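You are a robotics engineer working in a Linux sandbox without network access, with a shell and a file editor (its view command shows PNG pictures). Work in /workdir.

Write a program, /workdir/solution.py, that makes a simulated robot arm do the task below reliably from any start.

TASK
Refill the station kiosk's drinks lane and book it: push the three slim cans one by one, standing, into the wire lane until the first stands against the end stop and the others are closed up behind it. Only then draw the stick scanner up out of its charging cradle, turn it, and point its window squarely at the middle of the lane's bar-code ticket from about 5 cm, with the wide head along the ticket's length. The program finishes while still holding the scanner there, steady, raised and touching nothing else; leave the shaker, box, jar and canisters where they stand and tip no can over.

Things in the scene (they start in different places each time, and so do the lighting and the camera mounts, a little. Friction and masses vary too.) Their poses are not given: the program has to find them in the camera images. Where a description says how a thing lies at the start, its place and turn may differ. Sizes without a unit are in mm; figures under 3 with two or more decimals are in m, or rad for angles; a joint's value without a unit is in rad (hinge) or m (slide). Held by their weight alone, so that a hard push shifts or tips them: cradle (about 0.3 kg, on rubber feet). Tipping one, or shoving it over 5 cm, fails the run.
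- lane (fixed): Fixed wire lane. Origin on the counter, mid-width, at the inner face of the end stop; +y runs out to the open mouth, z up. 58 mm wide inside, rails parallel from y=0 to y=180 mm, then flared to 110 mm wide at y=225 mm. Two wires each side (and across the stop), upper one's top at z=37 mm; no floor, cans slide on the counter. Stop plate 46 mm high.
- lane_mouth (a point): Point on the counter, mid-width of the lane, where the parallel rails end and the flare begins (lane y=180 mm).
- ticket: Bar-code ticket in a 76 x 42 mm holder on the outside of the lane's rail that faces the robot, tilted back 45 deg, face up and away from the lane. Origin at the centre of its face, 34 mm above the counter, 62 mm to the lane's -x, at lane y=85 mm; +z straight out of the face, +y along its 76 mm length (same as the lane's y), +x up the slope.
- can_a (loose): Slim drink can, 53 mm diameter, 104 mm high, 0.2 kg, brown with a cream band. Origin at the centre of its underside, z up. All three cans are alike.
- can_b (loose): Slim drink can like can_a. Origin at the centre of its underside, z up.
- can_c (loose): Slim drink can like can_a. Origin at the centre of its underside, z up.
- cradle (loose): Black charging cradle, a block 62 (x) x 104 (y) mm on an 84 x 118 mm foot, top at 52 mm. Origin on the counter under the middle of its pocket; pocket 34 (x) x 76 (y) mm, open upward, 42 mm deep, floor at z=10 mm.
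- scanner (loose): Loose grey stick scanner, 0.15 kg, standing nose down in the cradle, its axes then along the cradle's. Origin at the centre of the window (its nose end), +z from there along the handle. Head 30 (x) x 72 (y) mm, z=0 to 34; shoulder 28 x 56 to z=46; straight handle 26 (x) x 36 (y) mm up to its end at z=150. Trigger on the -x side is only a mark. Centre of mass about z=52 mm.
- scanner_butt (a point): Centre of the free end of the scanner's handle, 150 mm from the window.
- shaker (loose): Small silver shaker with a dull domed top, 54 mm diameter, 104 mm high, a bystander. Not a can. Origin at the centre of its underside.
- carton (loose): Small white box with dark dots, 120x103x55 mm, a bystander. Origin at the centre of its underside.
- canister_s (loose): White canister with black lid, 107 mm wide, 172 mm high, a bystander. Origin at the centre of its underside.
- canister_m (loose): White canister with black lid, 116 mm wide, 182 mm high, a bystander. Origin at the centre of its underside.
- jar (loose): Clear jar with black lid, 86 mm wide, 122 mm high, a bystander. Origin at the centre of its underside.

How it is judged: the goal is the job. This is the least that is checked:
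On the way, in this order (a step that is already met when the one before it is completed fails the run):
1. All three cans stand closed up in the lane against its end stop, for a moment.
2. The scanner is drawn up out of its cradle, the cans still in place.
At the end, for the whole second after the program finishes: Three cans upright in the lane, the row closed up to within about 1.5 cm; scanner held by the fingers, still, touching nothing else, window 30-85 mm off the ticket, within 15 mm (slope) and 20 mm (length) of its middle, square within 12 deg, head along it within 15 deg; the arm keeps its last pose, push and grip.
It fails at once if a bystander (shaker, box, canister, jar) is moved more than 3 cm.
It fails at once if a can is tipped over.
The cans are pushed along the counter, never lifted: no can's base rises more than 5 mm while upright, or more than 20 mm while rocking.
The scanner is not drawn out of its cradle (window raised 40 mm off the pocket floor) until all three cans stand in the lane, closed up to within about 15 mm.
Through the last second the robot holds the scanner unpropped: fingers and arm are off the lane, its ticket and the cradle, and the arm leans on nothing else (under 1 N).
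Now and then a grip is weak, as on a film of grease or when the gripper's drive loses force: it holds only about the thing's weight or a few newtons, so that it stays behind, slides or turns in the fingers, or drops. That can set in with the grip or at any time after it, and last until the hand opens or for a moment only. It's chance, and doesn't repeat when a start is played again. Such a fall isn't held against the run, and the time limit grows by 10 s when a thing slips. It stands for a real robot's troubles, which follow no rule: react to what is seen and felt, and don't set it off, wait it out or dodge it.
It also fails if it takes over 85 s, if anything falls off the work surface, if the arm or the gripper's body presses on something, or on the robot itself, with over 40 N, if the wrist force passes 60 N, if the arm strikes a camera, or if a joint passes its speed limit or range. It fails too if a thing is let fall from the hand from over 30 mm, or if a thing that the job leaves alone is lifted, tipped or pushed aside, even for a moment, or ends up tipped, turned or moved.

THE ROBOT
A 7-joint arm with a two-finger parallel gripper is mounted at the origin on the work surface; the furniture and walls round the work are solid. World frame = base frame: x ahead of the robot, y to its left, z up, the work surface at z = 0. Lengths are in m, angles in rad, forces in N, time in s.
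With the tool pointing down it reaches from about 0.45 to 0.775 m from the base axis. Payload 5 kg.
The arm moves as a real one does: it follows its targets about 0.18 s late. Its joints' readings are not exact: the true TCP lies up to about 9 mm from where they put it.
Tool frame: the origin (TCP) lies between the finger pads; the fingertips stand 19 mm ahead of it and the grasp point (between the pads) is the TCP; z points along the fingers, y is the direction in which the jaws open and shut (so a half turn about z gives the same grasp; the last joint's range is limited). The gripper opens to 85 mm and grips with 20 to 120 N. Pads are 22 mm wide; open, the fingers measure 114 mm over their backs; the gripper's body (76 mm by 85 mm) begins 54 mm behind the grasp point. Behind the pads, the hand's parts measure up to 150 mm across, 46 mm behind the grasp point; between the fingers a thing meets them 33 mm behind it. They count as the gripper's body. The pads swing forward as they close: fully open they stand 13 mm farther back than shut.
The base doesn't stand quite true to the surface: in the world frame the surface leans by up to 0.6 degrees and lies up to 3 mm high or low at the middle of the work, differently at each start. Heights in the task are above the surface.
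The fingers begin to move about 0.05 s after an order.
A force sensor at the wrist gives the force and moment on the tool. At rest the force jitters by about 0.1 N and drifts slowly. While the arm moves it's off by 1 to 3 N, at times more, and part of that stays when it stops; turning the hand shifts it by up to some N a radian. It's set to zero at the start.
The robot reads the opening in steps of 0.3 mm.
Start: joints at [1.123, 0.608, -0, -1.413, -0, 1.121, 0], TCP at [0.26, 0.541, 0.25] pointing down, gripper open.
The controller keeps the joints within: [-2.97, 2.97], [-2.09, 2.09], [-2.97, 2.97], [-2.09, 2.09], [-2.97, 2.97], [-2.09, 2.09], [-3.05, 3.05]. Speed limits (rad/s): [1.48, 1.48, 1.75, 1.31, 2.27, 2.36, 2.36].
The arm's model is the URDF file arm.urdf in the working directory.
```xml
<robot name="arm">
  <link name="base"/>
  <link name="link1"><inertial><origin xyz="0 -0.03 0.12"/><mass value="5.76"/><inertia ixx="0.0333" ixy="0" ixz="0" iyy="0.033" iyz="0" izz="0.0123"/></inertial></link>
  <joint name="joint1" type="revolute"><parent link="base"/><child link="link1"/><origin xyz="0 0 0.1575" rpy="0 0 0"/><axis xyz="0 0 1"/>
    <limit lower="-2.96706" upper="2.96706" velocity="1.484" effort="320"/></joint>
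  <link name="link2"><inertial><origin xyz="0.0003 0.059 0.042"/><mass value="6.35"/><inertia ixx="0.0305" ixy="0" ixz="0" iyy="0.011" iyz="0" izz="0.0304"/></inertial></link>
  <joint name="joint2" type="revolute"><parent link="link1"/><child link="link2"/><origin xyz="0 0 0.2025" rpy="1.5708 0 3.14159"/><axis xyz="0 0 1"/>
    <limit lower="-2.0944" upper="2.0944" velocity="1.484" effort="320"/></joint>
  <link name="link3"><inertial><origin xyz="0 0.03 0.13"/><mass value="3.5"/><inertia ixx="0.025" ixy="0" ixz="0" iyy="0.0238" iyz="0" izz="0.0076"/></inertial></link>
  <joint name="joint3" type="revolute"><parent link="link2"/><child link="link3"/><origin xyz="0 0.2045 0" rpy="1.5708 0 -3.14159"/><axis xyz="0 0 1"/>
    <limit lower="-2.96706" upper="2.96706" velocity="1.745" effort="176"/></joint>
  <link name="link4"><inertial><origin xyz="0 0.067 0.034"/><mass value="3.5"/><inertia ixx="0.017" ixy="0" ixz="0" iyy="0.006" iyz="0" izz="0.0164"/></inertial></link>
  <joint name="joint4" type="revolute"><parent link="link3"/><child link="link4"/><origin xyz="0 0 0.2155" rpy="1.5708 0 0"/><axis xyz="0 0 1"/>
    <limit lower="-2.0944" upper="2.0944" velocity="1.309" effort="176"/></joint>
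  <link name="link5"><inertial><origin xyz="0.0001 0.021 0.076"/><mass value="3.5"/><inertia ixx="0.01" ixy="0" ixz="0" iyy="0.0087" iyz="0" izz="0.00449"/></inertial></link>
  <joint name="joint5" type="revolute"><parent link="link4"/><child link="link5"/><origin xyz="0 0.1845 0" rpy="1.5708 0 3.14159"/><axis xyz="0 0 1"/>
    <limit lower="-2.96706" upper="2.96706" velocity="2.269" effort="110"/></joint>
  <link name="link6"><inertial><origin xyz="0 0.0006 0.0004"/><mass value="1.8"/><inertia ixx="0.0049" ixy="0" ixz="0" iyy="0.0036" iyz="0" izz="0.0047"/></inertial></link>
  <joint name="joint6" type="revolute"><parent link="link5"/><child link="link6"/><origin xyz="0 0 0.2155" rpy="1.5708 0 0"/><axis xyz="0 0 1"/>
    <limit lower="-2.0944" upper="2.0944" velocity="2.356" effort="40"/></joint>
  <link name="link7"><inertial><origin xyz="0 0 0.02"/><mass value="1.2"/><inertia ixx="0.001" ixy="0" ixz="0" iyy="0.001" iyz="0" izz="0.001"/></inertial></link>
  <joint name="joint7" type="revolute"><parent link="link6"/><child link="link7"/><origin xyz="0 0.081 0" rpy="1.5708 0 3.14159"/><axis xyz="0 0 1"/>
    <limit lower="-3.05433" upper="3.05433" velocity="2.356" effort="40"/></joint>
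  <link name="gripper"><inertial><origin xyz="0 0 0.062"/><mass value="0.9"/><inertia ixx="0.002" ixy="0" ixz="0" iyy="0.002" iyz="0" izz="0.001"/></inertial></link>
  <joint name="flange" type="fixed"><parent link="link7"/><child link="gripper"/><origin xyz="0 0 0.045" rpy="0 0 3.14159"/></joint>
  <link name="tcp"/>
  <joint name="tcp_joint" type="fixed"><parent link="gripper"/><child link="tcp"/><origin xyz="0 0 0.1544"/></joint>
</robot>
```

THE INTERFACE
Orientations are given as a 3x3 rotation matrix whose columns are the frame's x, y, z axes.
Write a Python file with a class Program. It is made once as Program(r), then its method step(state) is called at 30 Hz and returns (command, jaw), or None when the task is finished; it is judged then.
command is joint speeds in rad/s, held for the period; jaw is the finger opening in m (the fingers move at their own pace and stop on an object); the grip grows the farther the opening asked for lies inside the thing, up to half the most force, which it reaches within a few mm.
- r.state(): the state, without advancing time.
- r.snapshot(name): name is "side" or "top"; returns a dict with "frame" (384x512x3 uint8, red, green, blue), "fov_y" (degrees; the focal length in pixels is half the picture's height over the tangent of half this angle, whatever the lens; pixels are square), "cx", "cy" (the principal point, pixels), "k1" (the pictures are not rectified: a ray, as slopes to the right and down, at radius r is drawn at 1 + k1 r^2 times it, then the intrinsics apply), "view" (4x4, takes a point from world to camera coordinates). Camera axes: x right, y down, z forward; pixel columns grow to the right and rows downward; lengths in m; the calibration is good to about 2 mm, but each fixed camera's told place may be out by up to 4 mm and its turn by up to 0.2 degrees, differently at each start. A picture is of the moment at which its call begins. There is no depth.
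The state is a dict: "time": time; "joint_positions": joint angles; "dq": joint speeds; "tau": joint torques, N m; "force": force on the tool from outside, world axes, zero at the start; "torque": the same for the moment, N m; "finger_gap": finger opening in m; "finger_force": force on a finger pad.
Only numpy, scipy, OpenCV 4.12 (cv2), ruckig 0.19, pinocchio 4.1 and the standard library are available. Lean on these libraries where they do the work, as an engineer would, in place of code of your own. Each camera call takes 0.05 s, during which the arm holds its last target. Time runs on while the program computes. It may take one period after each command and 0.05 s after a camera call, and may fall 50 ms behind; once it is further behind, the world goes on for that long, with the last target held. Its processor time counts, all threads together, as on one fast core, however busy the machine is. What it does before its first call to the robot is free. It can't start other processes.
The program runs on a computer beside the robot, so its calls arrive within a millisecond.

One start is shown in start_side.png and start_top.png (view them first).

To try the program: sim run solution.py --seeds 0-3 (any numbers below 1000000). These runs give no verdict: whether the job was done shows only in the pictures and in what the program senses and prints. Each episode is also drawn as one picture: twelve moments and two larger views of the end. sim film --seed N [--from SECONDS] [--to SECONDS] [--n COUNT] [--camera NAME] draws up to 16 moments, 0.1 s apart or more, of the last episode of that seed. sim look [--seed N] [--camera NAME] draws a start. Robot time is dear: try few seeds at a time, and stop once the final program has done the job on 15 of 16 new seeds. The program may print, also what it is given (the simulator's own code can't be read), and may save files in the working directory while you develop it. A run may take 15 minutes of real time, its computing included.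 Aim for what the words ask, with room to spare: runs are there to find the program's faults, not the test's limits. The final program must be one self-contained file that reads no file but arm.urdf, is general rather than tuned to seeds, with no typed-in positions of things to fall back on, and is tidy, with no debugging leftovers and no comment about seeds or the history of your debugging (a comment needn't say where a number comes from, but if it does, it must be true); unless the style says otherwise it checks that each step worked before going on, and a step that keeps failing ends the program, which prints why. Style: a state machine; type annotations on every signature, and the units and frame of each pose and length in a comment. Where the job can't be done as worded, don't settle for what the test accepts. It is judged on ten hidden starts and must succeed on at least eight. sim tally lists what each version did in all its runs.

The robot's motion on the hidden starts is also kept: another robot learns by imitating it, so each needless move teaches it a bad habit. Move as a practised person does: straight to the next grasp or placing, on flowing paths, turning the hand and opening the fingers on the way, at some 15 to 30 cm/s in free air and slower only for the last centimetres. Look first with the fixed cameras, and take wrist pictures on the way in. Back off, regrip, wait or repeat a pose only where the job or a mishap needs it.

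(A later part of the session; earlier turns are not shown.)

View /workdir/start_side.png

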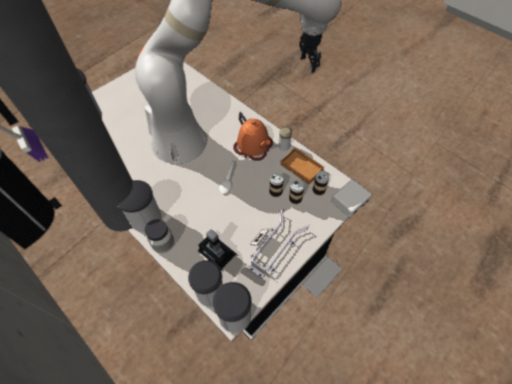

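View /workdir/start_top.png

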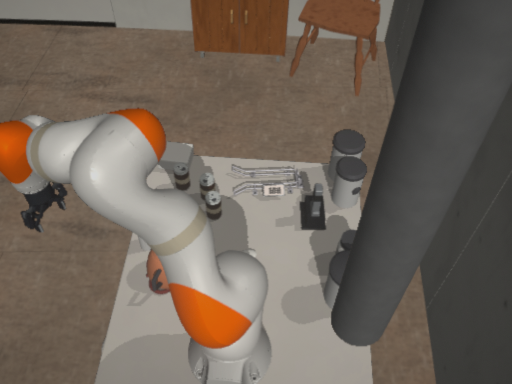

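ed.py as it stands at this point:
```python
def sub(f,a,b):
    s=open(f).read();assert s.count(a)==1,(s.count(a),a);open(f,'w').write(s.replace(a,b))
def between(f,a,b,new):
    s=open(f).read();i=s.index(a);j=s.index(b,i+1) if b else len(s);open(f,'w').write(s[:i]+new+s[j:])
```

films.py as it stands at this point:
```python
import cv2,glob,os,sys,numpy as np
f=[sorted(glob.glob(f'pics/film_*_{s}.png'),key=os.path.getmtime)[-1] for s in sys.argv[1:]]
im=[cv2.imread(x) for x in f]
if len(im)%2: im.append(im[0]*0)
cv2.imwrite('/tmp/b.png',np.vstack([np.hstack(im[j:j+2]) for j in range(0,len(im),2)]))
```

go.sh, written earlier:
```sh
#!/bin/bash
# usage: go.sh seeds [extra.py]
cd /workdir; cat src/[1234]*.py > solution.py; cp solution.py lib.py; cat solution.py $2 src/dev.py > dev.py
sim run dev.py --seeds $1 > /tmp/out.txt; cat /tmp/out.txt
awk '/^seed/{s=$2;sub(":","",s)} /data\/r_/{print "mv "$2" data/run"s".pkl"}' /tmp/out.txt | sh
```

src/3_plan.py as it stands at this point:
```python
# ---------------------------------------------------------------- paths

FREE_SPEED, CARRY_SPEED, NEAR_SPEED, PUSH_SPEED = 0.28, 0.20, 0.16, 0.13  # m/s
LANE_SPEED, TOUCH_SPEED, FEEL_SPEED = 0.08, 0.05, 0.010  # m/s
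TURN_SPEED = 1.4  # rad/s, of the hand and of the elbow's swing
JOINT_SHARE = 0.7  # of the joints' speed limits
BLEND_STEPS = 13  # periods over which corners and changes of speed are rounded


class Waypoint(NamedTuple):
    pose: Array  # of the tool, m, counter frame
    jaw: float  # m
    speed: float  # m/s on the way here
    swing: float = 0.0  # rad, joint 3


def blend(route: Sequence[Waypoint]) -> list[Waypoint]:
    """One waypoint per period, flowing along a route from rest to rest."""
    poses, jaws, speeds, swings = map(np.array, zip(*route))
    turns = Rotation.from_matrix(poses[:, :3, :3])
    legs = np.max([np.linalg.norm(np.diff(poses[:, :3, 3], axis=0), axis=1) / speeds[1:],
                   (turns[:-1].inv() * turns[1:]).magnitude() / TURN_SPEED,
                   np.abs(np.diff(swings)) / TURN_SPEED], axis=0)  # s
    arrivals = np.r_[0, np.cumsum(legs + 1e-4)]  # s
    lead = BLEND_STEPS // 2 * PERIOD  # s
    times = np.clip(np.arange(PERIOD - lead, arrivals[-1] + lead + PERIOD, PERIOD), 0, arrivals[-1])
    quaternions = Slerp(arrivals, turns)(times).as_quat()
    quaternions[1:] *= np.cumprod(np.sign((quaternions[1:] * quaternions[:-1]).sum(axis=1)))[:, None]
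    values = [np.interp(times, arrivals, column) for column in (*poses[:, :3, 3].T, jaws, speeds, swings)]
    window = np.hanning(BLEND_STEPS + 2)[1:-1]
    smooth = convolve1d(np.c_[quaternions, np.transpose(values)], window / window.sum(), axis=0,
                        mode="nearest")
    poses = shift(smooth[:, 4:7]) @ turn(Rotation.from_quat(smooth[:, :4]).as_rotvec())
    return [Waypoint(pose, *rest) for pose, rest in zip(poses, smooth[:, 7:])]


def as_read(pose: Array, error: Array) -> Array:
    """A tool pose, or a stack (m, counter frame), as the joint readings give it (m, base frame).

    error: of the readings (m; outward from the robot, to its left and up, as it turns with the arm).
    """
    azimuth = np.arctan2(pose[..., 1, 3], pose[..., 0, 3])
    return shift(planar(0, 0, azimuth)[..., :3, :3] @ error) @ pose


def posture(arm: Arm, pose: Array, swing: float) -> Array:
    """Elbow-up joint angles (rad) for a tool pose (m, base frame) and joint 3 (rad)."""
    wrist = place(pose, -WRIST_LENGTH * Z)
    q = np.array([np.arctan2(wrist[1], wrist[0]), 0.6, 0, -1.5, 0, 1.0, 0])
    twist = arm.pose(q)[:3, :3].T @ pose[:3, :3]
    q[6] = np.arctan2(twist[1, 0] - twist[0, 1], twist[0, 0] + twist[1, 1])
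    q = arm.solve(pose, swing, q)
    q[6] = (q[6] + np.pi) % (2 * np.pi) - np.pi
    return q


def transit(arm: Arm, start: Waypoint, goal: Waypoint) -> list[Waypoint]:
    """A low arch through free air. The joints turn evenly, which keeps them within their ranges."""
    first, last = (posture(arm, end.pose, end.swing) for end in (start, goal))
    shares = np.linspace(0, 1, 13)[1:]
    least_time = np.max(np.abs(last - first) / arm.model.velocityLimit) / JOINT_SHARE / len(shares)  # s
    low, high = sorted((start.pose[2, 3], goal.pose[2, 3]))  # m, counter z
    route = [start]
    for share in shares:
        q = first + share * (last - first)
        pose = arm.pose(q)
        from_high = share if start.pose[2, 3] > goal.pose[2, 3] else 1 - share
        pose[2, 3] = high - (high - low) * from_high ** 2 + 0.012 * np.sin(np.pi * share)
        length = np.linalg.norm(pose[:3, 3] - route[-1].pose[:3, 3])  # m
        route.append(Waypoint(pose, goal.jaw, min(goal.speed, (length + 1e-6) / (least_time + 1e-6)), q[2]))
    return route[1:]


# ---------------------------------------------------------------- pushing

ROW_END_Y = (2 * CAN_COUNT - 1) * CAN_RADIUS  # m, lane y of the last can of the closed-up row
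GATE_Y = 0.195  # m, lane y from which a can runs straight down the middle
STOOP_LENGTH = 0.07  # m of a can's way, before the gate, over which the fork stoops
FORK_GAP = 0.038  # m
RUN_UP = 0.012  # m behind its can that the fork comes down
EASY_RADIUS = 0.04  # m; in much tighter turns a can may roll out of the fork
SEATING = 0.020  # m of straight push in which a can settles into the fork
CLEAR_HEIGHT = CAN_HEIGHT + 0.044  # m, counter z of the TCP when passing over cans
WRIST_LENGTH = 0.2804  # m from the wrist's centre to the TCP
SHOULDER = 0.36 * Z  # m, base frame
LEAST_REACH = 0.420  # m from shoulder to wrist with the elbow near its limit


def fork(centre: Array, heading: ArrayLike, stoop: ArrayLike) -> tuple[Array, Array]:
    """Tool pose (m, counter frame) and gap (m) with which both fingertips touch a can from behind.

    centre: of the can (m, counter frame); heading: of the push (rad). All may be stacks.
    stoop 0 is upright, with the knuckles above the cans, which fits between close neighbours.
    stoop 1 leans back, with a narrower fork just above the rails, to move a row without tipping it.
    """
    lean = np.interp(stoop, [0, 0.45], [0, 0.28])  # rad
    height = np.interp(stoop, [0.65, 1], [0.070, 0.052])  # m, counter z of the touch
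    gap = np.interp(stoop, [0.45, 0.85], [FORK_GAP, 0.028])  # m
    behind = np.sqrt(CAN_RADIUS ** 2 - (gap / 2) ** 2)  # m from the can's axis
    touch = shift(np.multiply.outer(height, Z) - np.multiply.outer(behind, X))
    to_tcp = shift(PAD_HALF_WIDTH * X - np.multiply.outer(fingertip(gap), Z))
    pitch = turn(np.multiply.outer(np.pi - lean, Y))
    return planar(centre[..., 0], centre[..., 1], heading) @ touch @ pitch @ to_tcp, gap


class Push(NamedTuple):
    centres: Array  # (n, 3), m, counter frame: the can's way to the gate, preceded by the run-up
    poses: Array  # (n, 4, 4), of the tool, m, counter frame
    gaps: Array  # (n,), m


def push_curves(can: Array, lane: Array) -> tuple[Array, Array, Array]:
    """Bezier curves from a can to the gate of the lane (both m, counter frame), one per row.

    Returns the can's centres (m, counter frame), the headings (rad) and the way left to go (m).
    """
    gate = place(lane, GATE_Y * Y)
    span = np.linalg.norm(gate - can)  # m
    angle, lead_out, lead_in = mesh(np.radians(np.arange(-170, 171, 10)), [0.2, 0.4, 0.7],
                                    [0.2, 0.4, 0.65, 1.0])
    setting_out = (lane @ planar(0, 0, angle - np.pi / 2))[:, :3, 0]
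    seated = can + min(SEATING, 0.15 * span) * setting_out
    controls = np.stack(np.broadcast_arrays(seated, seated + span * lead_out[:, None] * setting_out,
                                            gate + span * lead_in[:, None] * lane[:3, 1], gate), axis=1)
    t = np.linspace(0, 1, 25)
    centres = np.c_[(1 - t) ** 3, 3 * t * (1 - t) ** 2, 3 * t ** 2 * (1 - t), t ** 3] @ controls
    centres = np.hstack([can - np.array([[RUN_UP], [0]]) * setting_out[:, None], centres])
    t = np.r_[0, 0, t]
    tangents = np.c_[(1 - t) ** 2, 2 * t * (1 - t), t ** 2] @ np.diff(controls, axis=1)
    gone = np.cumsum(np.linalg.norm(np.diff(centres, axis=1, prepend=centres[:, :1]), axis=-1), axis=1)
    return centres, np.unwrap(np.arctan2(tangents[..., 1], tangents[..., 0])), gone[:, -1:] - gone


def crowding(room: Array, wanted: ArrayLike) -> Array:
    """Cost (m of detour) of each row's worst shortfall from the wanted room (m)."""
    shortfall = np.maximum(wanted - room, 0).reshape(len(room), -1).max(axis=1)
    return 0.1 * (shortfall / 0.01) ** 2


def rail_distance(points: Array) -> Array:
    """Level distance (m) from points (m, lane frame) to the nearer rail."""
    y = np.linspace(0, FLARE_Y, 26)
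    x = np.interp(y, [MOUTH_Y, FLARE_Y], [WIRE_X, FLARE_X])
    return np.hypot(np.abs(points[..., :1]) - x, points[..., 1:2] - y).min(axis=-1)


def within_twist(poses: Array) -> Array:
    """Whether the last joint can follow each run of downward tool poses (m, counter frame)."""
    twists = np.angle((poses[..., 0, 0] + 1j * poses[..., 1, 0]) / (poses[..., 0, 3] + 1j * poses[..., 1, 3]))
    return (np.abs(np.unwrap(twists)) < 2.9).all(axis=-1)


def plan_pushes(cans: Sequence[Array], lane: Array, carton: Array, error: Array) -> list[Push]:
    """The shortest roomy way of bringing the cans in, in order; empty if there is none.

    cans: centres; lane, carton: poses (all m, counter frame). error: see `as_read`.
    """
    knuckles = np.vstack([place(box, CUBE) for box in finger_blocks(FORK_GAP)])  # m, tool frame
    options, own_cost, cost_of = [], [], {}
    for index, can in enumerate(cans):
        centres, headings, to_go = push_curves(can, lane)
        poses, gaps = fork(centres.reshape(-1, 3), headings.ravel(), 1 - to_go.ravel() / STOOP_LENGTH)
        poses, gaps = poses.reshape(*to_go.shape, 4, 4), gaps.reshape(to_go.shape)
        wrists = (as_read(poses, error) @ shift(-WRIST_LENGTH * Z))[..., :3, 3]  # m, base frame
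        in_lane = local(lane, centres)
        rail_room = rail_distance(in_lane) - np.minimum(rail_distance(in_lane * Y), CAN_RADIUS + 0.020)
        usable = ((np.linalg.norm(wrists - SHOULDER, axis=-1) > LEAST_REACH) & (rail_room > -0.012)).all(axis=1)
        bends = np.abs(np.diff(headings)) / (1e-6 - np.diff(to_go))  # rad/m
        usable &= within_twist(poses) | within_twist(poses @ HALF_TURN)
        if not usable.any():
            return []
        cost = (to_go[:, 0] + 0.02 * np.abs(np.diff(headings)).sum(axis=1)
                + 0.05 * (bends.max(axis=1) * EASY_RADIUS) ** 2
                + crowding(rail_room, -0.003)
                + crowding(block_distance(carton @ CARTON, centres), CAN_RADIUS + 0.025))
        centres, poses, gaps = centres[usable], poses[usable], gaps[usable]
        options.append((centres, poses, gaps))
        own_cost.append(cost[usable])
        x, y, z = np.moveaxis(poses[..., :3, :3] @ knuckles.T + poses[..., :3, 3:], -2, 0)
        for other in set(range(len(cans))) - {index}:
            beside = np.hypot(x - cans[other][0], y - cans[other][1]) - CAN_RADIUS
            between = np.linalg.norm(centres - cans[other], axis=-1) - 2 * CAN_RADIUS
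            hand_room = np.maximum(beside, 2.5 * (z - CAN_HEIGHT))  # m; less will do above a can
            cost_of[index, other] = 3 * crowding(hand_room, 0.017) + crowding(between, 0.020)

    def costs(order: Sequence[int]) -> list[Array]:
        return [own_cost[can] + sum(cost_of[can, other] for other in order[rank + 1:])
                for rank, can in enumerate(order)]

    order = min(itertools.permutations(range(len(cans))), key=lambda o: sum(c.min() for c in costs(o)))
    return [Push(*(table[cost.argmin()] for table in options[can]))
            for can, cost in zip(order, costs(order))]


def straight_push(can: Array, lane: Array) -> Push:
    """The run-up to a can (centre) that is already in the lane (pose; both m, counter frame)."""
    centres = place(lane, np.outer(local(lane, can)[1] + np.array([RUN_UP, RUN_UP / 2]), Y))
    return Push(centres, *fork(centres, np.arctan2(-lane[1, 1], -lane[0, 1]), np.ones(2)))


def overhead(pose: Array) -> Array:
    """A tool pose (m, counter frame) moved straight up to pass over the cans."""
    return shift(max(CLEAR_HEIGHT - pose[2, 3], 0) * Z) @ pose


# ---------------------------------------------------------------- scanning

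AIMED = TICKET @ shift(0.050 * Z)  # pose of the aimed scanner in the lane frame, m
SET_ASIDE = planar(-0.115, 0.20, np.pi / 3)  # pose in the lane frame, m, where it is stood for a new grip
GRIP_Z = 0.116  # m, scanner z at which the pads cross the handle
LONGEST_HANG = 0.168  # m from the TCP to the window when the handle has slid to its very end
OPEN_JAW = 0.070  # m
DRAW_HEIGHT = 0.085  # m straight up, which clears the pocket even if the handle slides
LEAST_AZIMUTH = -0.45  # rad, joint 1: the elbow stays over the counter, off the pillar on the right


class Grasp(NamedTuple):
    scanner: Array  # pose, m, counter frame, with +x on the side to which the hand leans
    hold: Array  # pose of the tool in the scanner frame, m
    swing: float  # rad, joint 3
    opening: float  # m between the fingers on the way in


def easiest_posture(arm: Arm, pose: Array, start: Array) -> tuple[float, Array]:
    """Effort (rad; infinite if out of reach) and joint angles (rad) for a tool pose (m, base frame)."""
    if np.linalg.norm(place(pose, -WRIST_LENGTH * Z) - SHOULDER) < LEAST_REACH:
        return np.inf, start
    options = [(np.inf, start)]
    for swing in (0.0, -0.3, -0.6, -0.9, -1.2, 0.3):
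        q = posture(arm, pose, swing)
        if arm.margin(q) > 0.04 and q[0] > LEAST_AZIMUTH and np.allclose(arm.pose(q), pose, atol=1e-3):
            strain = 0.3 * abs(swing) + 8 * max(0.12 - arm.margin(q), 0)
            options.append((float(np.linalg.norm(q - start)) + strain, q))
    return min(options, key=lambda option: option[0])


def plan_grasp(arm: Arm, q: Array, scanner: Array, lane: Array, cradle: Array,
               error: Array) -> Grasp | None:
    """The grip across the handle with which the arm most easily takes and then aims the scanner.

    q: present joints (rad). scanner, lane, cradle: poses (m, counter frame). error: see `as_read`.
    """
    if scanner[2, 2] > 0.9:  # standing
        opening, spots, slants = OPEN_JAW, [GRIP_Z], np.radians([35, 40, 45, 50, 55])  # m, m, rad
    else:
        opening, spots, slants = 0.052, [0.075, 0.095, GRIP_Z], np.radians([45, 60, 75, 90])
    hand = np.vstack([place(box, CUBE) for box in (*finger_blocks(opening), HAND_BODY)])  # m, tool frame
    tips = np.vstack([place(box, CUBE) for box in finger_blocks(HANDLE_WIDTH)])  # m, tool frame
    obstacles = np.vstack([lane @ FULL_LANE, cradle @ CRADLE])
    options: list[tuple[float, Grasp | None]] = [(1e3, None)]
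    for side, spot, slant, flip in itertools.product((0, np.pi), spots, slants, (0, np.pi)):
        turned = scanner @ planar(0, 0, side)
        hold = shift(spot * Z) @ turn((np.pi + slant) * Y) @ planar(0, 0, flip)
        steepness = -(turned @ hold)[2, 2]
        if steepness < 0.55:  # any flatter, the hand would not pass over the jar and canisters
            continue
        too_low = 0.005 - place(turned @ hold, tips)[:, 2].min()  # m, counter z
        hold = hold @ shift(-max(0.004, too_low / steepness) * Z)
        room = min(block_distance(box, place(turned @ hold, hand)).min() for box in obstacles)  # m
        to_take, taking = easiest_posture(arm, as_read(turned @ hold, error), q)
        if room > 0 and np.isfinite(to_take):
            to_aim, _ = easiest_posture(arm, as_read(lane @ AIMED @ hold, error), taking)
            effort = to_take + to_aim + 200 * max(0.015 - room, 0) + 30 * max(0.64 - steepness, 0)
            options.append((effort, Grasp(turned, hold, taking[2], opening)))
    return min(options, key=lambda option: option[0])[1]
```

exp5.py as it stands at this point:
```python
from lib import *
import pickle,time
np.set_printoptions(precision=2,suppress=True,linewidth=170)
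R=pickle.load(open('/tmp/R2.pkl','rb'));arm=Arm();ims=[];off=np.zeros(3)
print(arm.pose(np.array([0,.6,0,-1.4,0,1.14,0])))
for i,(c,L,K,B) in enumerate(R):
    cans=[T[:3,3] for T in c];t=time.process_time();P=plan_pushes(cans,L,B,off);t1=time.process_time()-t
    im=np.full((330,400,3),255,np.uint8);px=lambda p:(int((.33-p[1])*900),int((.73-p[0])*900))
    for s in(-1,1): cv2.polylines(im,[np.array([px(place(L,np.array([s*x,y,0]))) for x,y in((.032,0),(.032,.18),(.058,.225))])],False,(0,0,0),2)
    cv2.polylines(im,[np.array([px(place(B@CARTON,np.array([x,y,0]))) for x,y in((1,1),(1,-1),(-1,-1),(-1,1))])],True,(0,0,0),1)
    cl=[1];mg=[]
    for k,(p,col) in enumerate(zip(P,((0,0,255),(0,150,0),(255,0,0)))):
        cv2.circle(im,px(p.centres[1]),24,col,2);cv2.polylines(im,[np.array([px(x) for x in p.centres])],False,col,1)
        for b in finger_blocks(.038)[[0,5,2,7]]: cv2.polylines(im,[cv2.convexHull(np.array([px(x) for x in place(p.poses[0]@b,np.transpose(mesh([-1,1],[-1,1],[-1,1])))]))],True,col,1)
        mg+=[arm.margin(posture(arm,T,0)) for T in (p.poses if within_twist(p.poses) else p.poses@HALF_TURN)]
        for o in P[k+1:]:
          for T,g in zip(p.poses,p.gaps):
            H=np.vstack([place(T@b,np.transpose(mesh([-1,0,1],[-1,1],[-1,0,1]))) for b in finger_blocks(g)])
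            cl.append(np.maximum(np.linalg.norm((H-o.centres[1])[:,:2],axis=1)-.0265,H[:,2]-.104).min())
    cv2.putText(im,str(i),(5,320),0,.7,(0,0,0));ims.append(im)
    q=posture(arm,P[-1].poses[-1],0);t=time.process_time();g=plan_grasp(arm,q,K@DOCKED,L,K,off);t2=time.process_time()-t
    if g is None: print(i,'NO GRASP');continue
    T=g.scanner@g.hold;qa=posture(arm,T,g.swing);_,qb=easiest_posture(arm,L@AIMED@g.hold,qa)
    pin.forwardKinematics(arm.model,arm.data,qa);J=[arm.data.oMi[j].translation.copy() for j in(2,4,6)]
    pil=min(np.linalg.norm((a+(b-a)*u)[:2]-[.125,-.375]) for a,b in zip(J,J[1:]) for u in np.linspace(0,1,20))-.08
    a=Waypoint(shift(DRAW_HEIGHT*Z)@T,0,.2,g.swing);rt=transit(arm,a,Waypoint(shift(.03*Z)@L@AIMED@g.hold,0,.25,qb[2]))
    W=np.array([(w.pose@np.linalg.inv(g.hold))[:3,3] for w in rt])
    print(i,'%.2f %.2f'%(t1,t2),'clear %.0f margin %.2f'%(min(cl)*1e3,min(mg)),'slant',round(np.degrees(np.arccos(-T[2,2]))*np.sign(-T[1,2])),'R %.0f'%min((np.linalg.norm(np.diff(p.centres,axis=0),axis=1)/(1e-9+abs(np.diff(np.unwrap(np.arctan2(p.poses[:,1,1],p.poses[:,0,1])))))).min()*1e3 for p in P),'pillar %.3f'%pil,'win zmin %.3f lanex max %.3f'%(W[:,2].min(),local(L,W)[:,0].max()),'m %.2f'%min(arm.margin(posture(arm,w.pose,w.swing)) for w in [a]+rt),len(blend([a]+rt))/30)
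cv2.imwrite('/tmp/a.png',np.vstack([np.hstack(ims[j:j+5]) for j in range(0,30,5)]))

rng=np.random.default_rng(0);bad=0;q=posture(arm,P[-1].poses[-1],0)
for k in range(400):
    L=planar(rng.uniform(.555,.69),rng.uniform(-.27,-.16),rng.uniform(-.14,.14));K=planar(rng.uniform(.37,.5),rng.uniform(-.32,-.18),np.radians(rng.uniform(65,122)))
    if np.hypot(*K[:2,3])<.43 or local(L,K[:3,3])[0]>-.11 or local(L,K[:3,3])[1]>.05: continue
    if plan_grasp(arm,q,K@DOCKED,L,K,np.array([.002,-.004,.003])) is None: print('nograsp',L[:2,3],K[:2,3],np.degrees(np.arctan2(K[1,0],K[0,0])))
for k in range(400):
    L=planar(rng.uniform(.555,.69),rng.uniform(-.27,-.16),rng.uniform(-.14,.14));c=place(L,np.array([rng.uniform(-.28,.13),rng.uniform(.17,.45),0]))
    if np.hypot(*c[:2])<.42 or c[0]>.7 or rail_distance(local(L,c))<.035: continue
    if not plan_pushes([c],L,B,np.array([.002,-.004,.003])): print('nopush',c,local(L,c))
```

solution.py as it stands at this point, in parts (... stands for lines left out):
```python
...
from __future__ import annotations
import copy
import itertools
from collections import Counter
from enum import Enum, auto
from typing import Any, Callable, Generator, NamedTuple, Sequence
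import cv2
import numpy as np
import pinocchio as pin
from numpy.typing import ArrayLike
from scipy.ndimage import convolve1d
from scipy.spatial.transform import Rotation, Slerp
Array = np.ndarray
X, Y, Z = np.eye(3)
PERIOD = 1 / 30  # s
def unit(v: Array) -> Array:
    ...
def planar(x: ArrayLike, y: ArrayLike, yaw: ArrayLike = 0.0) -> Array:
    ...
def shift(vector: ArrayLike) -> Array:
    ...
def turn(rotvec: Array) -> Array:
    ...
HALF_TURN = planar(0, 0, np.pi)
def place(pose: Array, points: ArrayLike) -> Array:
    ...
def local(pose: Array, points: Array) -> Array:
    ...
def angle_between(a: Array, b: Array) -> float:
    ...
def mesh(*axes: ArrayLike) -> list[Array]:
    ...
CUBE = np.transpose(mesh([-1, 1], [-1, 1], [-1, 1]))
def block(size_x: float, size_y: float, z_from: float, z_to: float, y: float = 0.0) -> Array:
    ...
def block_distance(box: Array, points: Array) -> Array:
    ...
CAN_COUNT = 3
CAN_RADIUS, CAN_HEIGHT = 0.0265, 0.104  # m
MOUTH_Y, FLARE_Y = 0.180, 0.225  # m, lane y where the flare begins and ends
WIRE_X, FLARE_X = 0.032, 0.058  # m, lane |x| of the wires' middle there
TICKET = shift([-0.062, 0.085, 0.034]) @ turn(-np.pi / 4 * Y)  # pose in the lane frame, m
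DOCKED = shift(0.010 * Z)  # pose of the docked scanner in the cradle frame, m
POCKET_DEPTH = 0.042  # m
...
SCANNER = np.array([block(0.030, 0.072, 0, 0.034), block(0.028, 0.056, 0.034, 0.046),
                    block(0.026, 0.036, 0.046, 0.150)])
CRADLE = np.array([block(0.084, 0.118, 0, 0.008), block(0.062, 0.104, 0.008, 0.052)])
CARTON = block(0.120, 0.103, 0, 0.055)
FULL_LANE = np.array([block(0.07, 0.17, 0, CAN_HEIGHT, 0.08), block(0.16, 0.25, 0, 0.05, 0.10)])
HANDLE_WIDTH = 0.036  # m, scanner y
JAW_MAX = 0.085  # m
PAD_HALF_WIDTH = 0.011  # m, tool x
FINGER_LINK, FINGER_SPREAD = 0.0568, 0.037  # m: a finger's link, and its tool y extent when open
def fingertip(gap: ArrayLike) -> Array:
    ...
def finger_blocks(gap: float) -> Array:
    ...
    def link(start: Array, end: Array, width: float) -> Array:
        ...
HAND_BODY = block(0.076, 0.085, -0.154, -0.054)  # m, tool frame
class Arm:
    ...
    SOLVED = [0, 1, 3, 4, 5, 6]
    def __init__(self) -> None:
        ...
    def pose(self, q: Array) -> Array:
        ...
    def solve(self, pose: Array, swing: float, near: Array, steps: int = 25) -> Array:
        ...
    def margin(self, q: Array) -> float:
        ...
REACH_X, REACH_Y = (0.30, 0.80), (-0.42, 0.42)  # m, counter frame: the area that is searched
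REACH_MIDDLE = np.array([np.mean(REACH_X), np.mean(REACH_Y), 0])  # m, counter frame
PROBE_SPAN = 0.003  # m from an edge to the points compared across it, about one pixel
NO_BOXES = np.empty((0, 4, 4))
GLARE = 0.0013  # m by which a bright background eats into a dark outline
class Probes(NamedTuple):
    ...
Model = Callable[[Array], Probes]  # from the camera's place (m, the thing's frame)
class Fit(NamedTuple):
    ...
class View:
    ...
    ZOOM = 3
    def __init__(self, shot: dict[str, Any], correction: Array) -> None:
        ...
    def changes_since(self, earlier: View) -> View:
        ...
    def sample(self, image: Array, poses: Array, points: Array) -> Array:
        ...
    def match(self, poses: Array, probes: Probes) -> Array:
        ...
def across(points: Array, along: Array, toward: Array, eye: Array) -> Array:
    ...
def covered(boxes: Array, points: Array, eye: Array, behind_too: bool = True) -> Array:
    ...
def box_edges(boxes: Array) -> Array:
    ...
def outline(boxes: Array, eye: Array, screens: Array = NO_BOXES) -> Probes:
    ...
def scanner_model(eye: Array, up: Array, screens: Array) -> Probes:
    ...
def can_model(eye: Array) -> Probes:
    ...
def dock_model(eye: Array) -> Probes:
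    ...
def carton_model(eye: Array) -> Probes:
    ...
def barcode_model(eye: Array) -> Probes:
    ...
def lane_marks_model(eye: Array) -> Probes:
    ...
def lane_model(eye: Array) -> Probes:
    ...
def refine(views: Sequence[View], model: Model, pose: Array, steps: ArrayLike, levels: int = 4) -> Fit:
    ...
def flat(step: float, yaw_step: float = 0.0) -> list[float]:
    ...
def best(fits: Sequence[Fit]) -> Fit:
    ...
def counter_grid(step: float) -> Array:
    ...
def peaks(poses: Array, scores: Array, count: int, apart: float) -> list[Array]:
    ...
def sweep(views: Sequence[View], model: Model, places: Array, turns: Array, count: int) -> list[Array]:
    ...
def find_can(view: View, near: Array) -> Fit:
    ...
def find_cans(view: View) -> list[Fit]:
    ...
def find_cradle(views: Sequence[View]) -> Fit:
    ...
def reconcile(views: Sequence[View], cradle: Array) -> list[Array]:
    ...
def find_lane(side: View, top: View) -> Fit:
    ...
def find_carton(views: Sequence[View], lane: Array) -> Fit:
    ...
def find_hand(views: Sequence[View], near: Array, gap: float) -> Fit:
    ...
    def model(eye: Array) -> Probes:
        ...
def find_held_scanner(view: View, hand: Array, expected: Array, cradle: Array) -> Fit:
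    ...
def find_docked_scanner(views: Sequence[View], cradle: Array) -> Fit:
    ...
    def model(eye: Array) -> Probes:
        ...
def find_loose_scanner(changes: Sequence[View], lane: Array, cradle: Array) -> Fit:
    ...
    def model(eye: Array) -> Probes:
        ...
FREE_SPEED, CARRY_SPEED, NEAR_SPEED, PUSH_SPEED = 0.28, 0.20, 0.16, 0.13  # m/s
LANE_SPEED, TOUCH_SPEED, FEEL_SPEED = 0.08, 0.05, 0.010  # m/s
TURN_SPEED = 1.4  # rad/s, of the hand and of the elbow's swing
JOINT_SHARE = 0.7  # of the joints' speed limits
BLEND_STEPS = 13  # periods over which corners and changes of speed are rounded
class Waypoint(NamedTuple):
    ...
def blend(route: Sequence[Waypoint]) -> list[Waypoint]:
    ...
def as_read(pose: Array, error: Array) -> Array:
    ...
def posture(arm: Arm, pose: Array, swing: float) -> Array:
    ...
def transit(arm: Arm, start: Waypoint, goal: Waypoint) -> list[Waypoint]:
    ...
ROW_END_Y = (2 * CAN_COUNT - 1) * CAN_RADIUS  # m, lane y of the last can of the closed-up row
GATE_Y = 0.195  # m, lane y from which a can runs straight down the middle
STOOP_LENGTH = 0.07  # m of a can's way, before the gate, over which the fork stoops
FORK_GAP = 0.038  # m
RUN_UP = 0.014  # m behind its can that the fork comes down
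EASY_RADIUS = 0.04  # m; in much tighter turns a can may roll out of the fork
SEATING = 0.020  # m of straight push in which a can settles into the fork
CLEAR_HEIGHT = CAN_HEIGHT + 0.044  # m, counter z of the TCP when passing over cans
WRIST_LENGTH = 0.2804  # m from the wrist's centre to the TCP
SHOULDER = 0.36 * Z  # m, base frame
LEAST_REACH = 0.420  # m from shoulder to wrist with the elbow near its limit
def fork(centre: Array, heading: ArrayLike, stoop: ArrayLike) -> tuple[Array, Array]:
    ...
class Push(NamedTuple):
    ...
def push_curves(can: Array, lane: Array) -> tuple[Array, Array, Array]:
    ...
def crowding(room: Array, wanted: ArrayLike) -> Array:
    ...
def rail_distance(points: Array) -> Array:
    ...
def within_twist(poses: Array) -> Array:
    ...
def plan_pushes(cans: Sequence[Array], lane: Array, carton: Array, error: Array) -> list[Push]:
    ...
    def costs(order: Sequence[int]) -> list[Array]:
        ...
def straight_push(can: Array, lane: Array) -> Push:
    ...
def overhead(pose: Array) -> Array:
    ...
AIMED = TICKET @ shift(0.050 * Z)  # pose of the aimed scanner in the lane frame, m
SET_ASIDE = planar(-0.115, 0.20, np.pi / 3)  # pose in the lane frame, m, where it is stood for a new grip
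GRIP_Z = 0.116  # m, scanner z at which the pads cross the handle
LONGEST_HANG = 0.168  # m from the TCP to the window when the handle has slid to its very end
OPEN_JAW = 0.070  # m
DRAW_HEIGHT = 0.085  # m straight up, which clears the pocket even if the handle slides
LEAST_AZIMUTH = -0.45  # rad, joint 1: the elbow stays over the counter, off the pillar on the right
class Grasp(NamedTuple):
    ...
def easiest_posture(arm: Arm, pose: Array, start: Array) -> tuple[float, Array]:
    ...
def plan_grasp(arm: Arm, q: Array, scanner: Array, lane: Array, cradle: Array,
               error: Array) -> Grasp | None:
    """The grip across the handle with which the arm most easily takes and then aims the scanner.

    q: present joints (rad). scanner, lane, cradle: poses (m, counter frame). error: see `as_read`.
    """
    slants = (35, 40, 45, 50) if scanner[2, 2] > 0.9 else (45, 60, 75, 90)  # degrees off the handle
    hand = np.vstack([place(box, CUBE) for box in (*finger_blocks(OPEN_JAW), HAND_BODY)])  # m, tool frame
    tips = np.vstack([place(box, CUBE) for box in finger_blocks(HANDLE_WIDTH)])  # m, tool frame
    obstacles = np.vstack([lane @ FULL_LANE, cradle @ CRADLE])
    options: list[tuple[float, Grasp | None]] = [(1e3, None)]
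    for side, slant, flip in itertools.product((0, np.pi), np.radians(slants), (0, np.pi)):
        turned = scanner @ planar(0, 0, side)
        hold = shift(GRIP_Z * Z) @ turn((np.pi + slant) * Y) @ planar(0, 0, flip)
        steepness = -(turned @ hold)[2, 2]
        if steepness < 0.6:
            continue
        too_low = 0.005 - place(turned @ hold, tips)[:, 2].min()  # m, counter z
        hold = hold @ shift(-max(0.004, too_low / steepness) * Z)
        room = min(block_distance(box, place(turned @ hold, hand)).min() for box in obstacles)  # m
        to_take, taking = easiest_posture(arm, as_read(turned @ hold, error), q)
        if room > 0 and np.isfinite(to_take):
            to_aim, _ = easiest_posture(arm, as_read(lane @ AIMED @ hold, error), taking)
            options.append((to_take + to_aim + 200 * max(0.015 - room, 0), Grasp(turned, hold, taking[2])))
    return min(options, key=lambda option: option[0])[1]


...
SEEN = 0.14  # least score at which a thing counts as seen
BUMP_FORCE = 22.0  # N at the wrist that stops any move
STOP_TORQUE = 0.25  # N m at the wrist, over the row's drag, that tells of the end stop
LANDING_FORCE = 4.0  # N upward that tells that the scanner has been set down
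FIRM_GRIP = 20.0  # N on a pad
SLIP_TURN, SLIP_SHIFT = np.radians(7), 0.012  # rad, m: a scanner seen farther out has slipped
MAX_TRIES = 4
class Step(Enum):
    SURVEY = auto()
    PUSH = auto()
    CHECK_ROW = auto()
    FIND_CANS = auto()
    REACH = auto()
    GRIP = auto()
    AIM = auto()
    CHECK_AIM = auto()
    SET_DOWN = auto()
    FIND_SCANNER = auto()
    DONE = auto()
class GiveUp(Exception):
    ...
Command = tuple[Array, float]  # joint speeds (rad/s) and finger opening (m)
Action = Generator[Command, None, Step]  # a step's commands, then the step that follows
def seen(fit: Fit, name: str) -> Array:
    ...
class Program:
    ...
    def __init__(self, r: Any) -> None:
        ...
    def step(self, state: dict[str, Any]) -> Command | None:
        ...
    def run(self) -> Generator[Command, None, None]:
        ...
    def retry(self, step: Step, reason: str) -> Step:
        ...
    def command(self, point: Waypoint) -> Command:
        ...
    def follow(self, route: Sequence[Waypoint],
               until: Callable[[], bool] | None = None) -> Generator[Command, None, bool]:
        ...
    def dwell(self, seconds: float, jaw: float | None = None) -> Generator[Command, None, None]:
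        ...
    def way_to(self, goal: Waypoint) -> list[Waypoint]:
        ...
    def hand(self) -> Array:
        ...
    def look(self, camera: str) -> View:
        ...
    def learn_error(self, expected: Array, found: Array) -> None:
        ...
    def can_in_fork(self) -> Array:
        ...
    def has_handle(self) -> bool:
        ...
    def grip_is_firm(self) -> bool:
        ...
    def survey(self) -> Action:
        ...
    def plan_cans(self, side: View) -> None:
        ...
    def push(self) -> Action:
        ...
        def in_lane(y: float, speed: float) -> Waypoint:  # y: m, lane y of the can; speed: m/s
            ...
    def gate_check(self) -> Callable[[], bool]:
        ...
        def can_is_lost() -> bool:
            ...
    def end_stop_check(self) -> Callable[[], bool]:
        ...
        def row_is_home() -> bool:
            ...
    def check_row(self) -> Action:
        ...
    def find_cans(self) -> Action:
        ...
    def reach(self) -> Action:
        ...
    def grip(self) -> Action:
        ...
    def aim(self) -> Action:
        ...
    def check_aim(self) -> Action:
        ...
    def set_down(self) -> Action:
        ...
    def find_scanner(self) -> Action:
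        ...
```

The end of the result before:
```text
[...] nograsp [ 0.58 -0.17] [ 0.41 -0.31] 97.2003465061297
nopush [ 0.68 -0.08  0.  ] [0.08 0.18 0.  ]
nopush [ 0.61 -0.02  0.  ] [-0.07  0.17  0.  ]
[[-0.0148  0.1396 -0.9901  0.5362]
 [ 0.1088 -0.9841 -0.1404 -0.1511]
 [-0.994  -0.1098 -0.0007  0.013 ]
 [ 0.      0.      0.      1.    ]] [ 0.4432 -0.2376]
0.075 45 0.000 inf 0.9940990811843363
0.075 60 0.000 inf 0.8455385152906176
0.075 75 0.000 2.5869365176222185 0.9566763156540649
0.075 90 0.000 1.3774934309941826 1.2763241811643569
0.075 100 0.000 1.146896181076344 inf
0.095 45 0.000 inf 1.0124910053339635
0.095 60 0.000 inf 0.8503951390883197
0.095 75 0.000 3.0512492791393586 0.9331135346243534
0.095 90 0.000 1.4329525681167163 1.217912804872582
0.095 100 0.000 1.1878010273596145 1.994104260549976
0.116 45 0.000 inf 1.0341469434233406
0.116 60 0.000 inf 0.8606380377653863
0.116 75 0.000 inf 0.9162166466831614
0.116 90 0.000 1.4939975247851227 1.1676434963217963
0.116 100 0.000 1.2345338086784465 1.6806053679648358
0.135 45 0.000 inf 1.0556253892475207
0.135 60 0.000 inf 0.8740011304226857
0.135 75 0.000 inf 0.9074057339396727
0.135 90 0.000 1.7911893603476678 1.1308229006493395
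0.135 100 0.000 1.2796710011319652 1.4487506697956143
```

```bash
cd /workdir; python - <<'E'
from ed import *
f='src/3_plan.py'
sub(f,"LEAST_AZIMUTH = -0.45","LEAST_AZIMUTH = -0.55")
between(f,"    if scanner[2, 2] > 0.9:  # standing","    hand = np.vstack",'''    # opening: m; slants: rad off the handle; floors: m, least counter z of the fingertips
    if scanner[2, 2] > 0.9:  # it stands
        opening, slants, floors = OPEN_JAW, np.radians([35, 40, 45, 50, 55]), [0.0]
    else:
        opening, slants, floors = 0.052, np.radians([45, 60, 75, 90, 100]), [0.005, 0.013]
''')
sub(f,"for side, spot, slant, flip in itertools.product((0, np.pi), spots, slants, (0, np.pi)):","for side, slant, floor, flip in itertools.product((0, np.pi), slants, floors, (0, np.pi)):")
sub(f,"shift(spot * Z)","shift(GRIP_Z * Z)");sub(f,"too_low = 0.005 -","too_low = floor -")
sub('exp5.py',"    if plan_grasp(arm,q,K@DOCKED,L,K,np.array([.002,-.004,.003])) is None:","""    g=plan_grasp(arm,q,K@DOCKED,L,K,np.array([.002,-.004,.003]))
    if g:
        pin.forwardKinematics(arm.model,arm.data,posture(arm,g.scanner@g.hold,g.swing));J=[arm.data.oMi[j].translation.copy() for j in(2,4,6)]
        pil=min(np.linalg.norm((a+(b-a)*u)[:2]-[.125,-.375]) for a,b in zip(J,J[1:]) for u in np.linspace(0,1,20))-.08
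        if pil<.125: print('pillar',pil)
    else:""")
E
cat src/[1234]*.py > lib.py; python exp5.py | cut -c1-68 | awk '!/clear/ || $13<0.15'; bash go.sh 5 src/fault.py; bash go.sh 15,20,29; python films.py 5 15 20 29
```

View /tmp/b.png

```text
[[ 1.    0.    0.    0.6 ]
 [ 0.   -1.    0.   -0.  ]
 [ 0.   -0.   -1.    0.26]
 [ 0.    0.    0.    1.  ]]
pillar 0.12064965880948612
nopush [ 0.68 -0.08  0.  ] [0.08 0.18 0.  ]
nopush [ 0.61 -0.02  0.  ] [-0.07  0.17  0.  ]
seed 5: ran (15.69 s, 4.47 s of it while the program computed)
  peaks (forces smoothed over 0.04 s; joint_speed as a share of its limit): {'wrist_N': 6.98, 'joint_speed': 0.42}
  printed:
    error [ 8.5 -3.7 -2.5]
    dropmid
    7.0 s: the grip gave way or the scanner caught on something; going to SET_DOWN.
    held 0.07 [ 14.4   2.  -29.5] 4 deg
    docked 0.12
    loose 0.56 [ 537.7 -186.    44. ] [ -0.3  97.7 -21.5]
    Giving up in REACH: the scanner lies where no grip lets the arm aim it.
    knocks ['5.2s 12N']
    10.4 data/r_3308260.pkl
seed 5 drawn, picture: /workdir/pics/film_61_5.png
1 run
seed 15: ran (24.72 s, 0.57 s of it while the program computed)
  peaks (forces smoothed over 0.04 s; joint_speed as a share of its limit): {'wrist_N': 6.18, 'joint_speed': 0.81}
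  printed:
    error [ 1.5 -5.5 -0.7]
    can 0.58 [-6.7  2.3]; error [ 7.8 -8.7 -0.7]
    can 0.46 [ 0.  -1.5]; can 0.46 [-1.1 -1.5]; can 0.39 [-1.1  0.8]; held 0.60 [ 0. -0.  0.] 0 deg
    Done: the lane is full and the scanner is aimed at its ticket.
    knocks ['15.9s 7N', '17.0s 7N']
    23.4 data/r_3342496.pkl
seed 20: ran (24.47 s, 0.66 s of it while the program computed)
  peaks (forces smoothed over 0.04 s; joint_speed as a share of its limit): {'wrist_N': 9.34, 'joint_speed': 0.84}
  printed:
    error [ 0.8 -4.2  7.5]
    can 0.53 [-0.4 -3. ]; error [ 1.2 -1.3  7.5]
    can 0.49 [0.4 0.4]; can 0.52 [0.  0.4]; can 0.37 [1.1 1.1]; held 0.45 [-0. -2.  0.] 0 deg
    Done: the lane is full and the scanner is aimed at its ticket.
    knocks ['16.6s 7N', '17.8s 8N', '20.4s 14N']
    23.1 data/r_3599424.pkl
seed 29: ran (24.52 s, 0.64 s of it while the program computed)
  peaks (forces smoothed over 0.04 s; joint_speed as a share of its limit): {'wrist_N': 8.93, 'joint_speed': 0.81}
  printed:
    error [-1.2 -9.5  4.7]
    can 0.51 [-7.9  0.8]; error [  6.6 -10.3   4.7]
    can 0.49 [-1.5 -1.5]; can 0.46 [-1.9 -2.3]; can 0.43 [-1.9 -0.8]; held 0.53 [-4.  0.  4.] 0 deg
    Done: the lane is full and the scanner is aimed at its ticket.
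    knocks ['16.8s 10N']
    23.2 data/r_3236518.pkl
seed 15 drawn, picture: /workdir/pics/film_64_15.png
seed 20 drawn, picture: /workdir/pics/film_64_20.png
seed 29 drawn, picture: /workdir/pics/film_64_29.png
3 run
```

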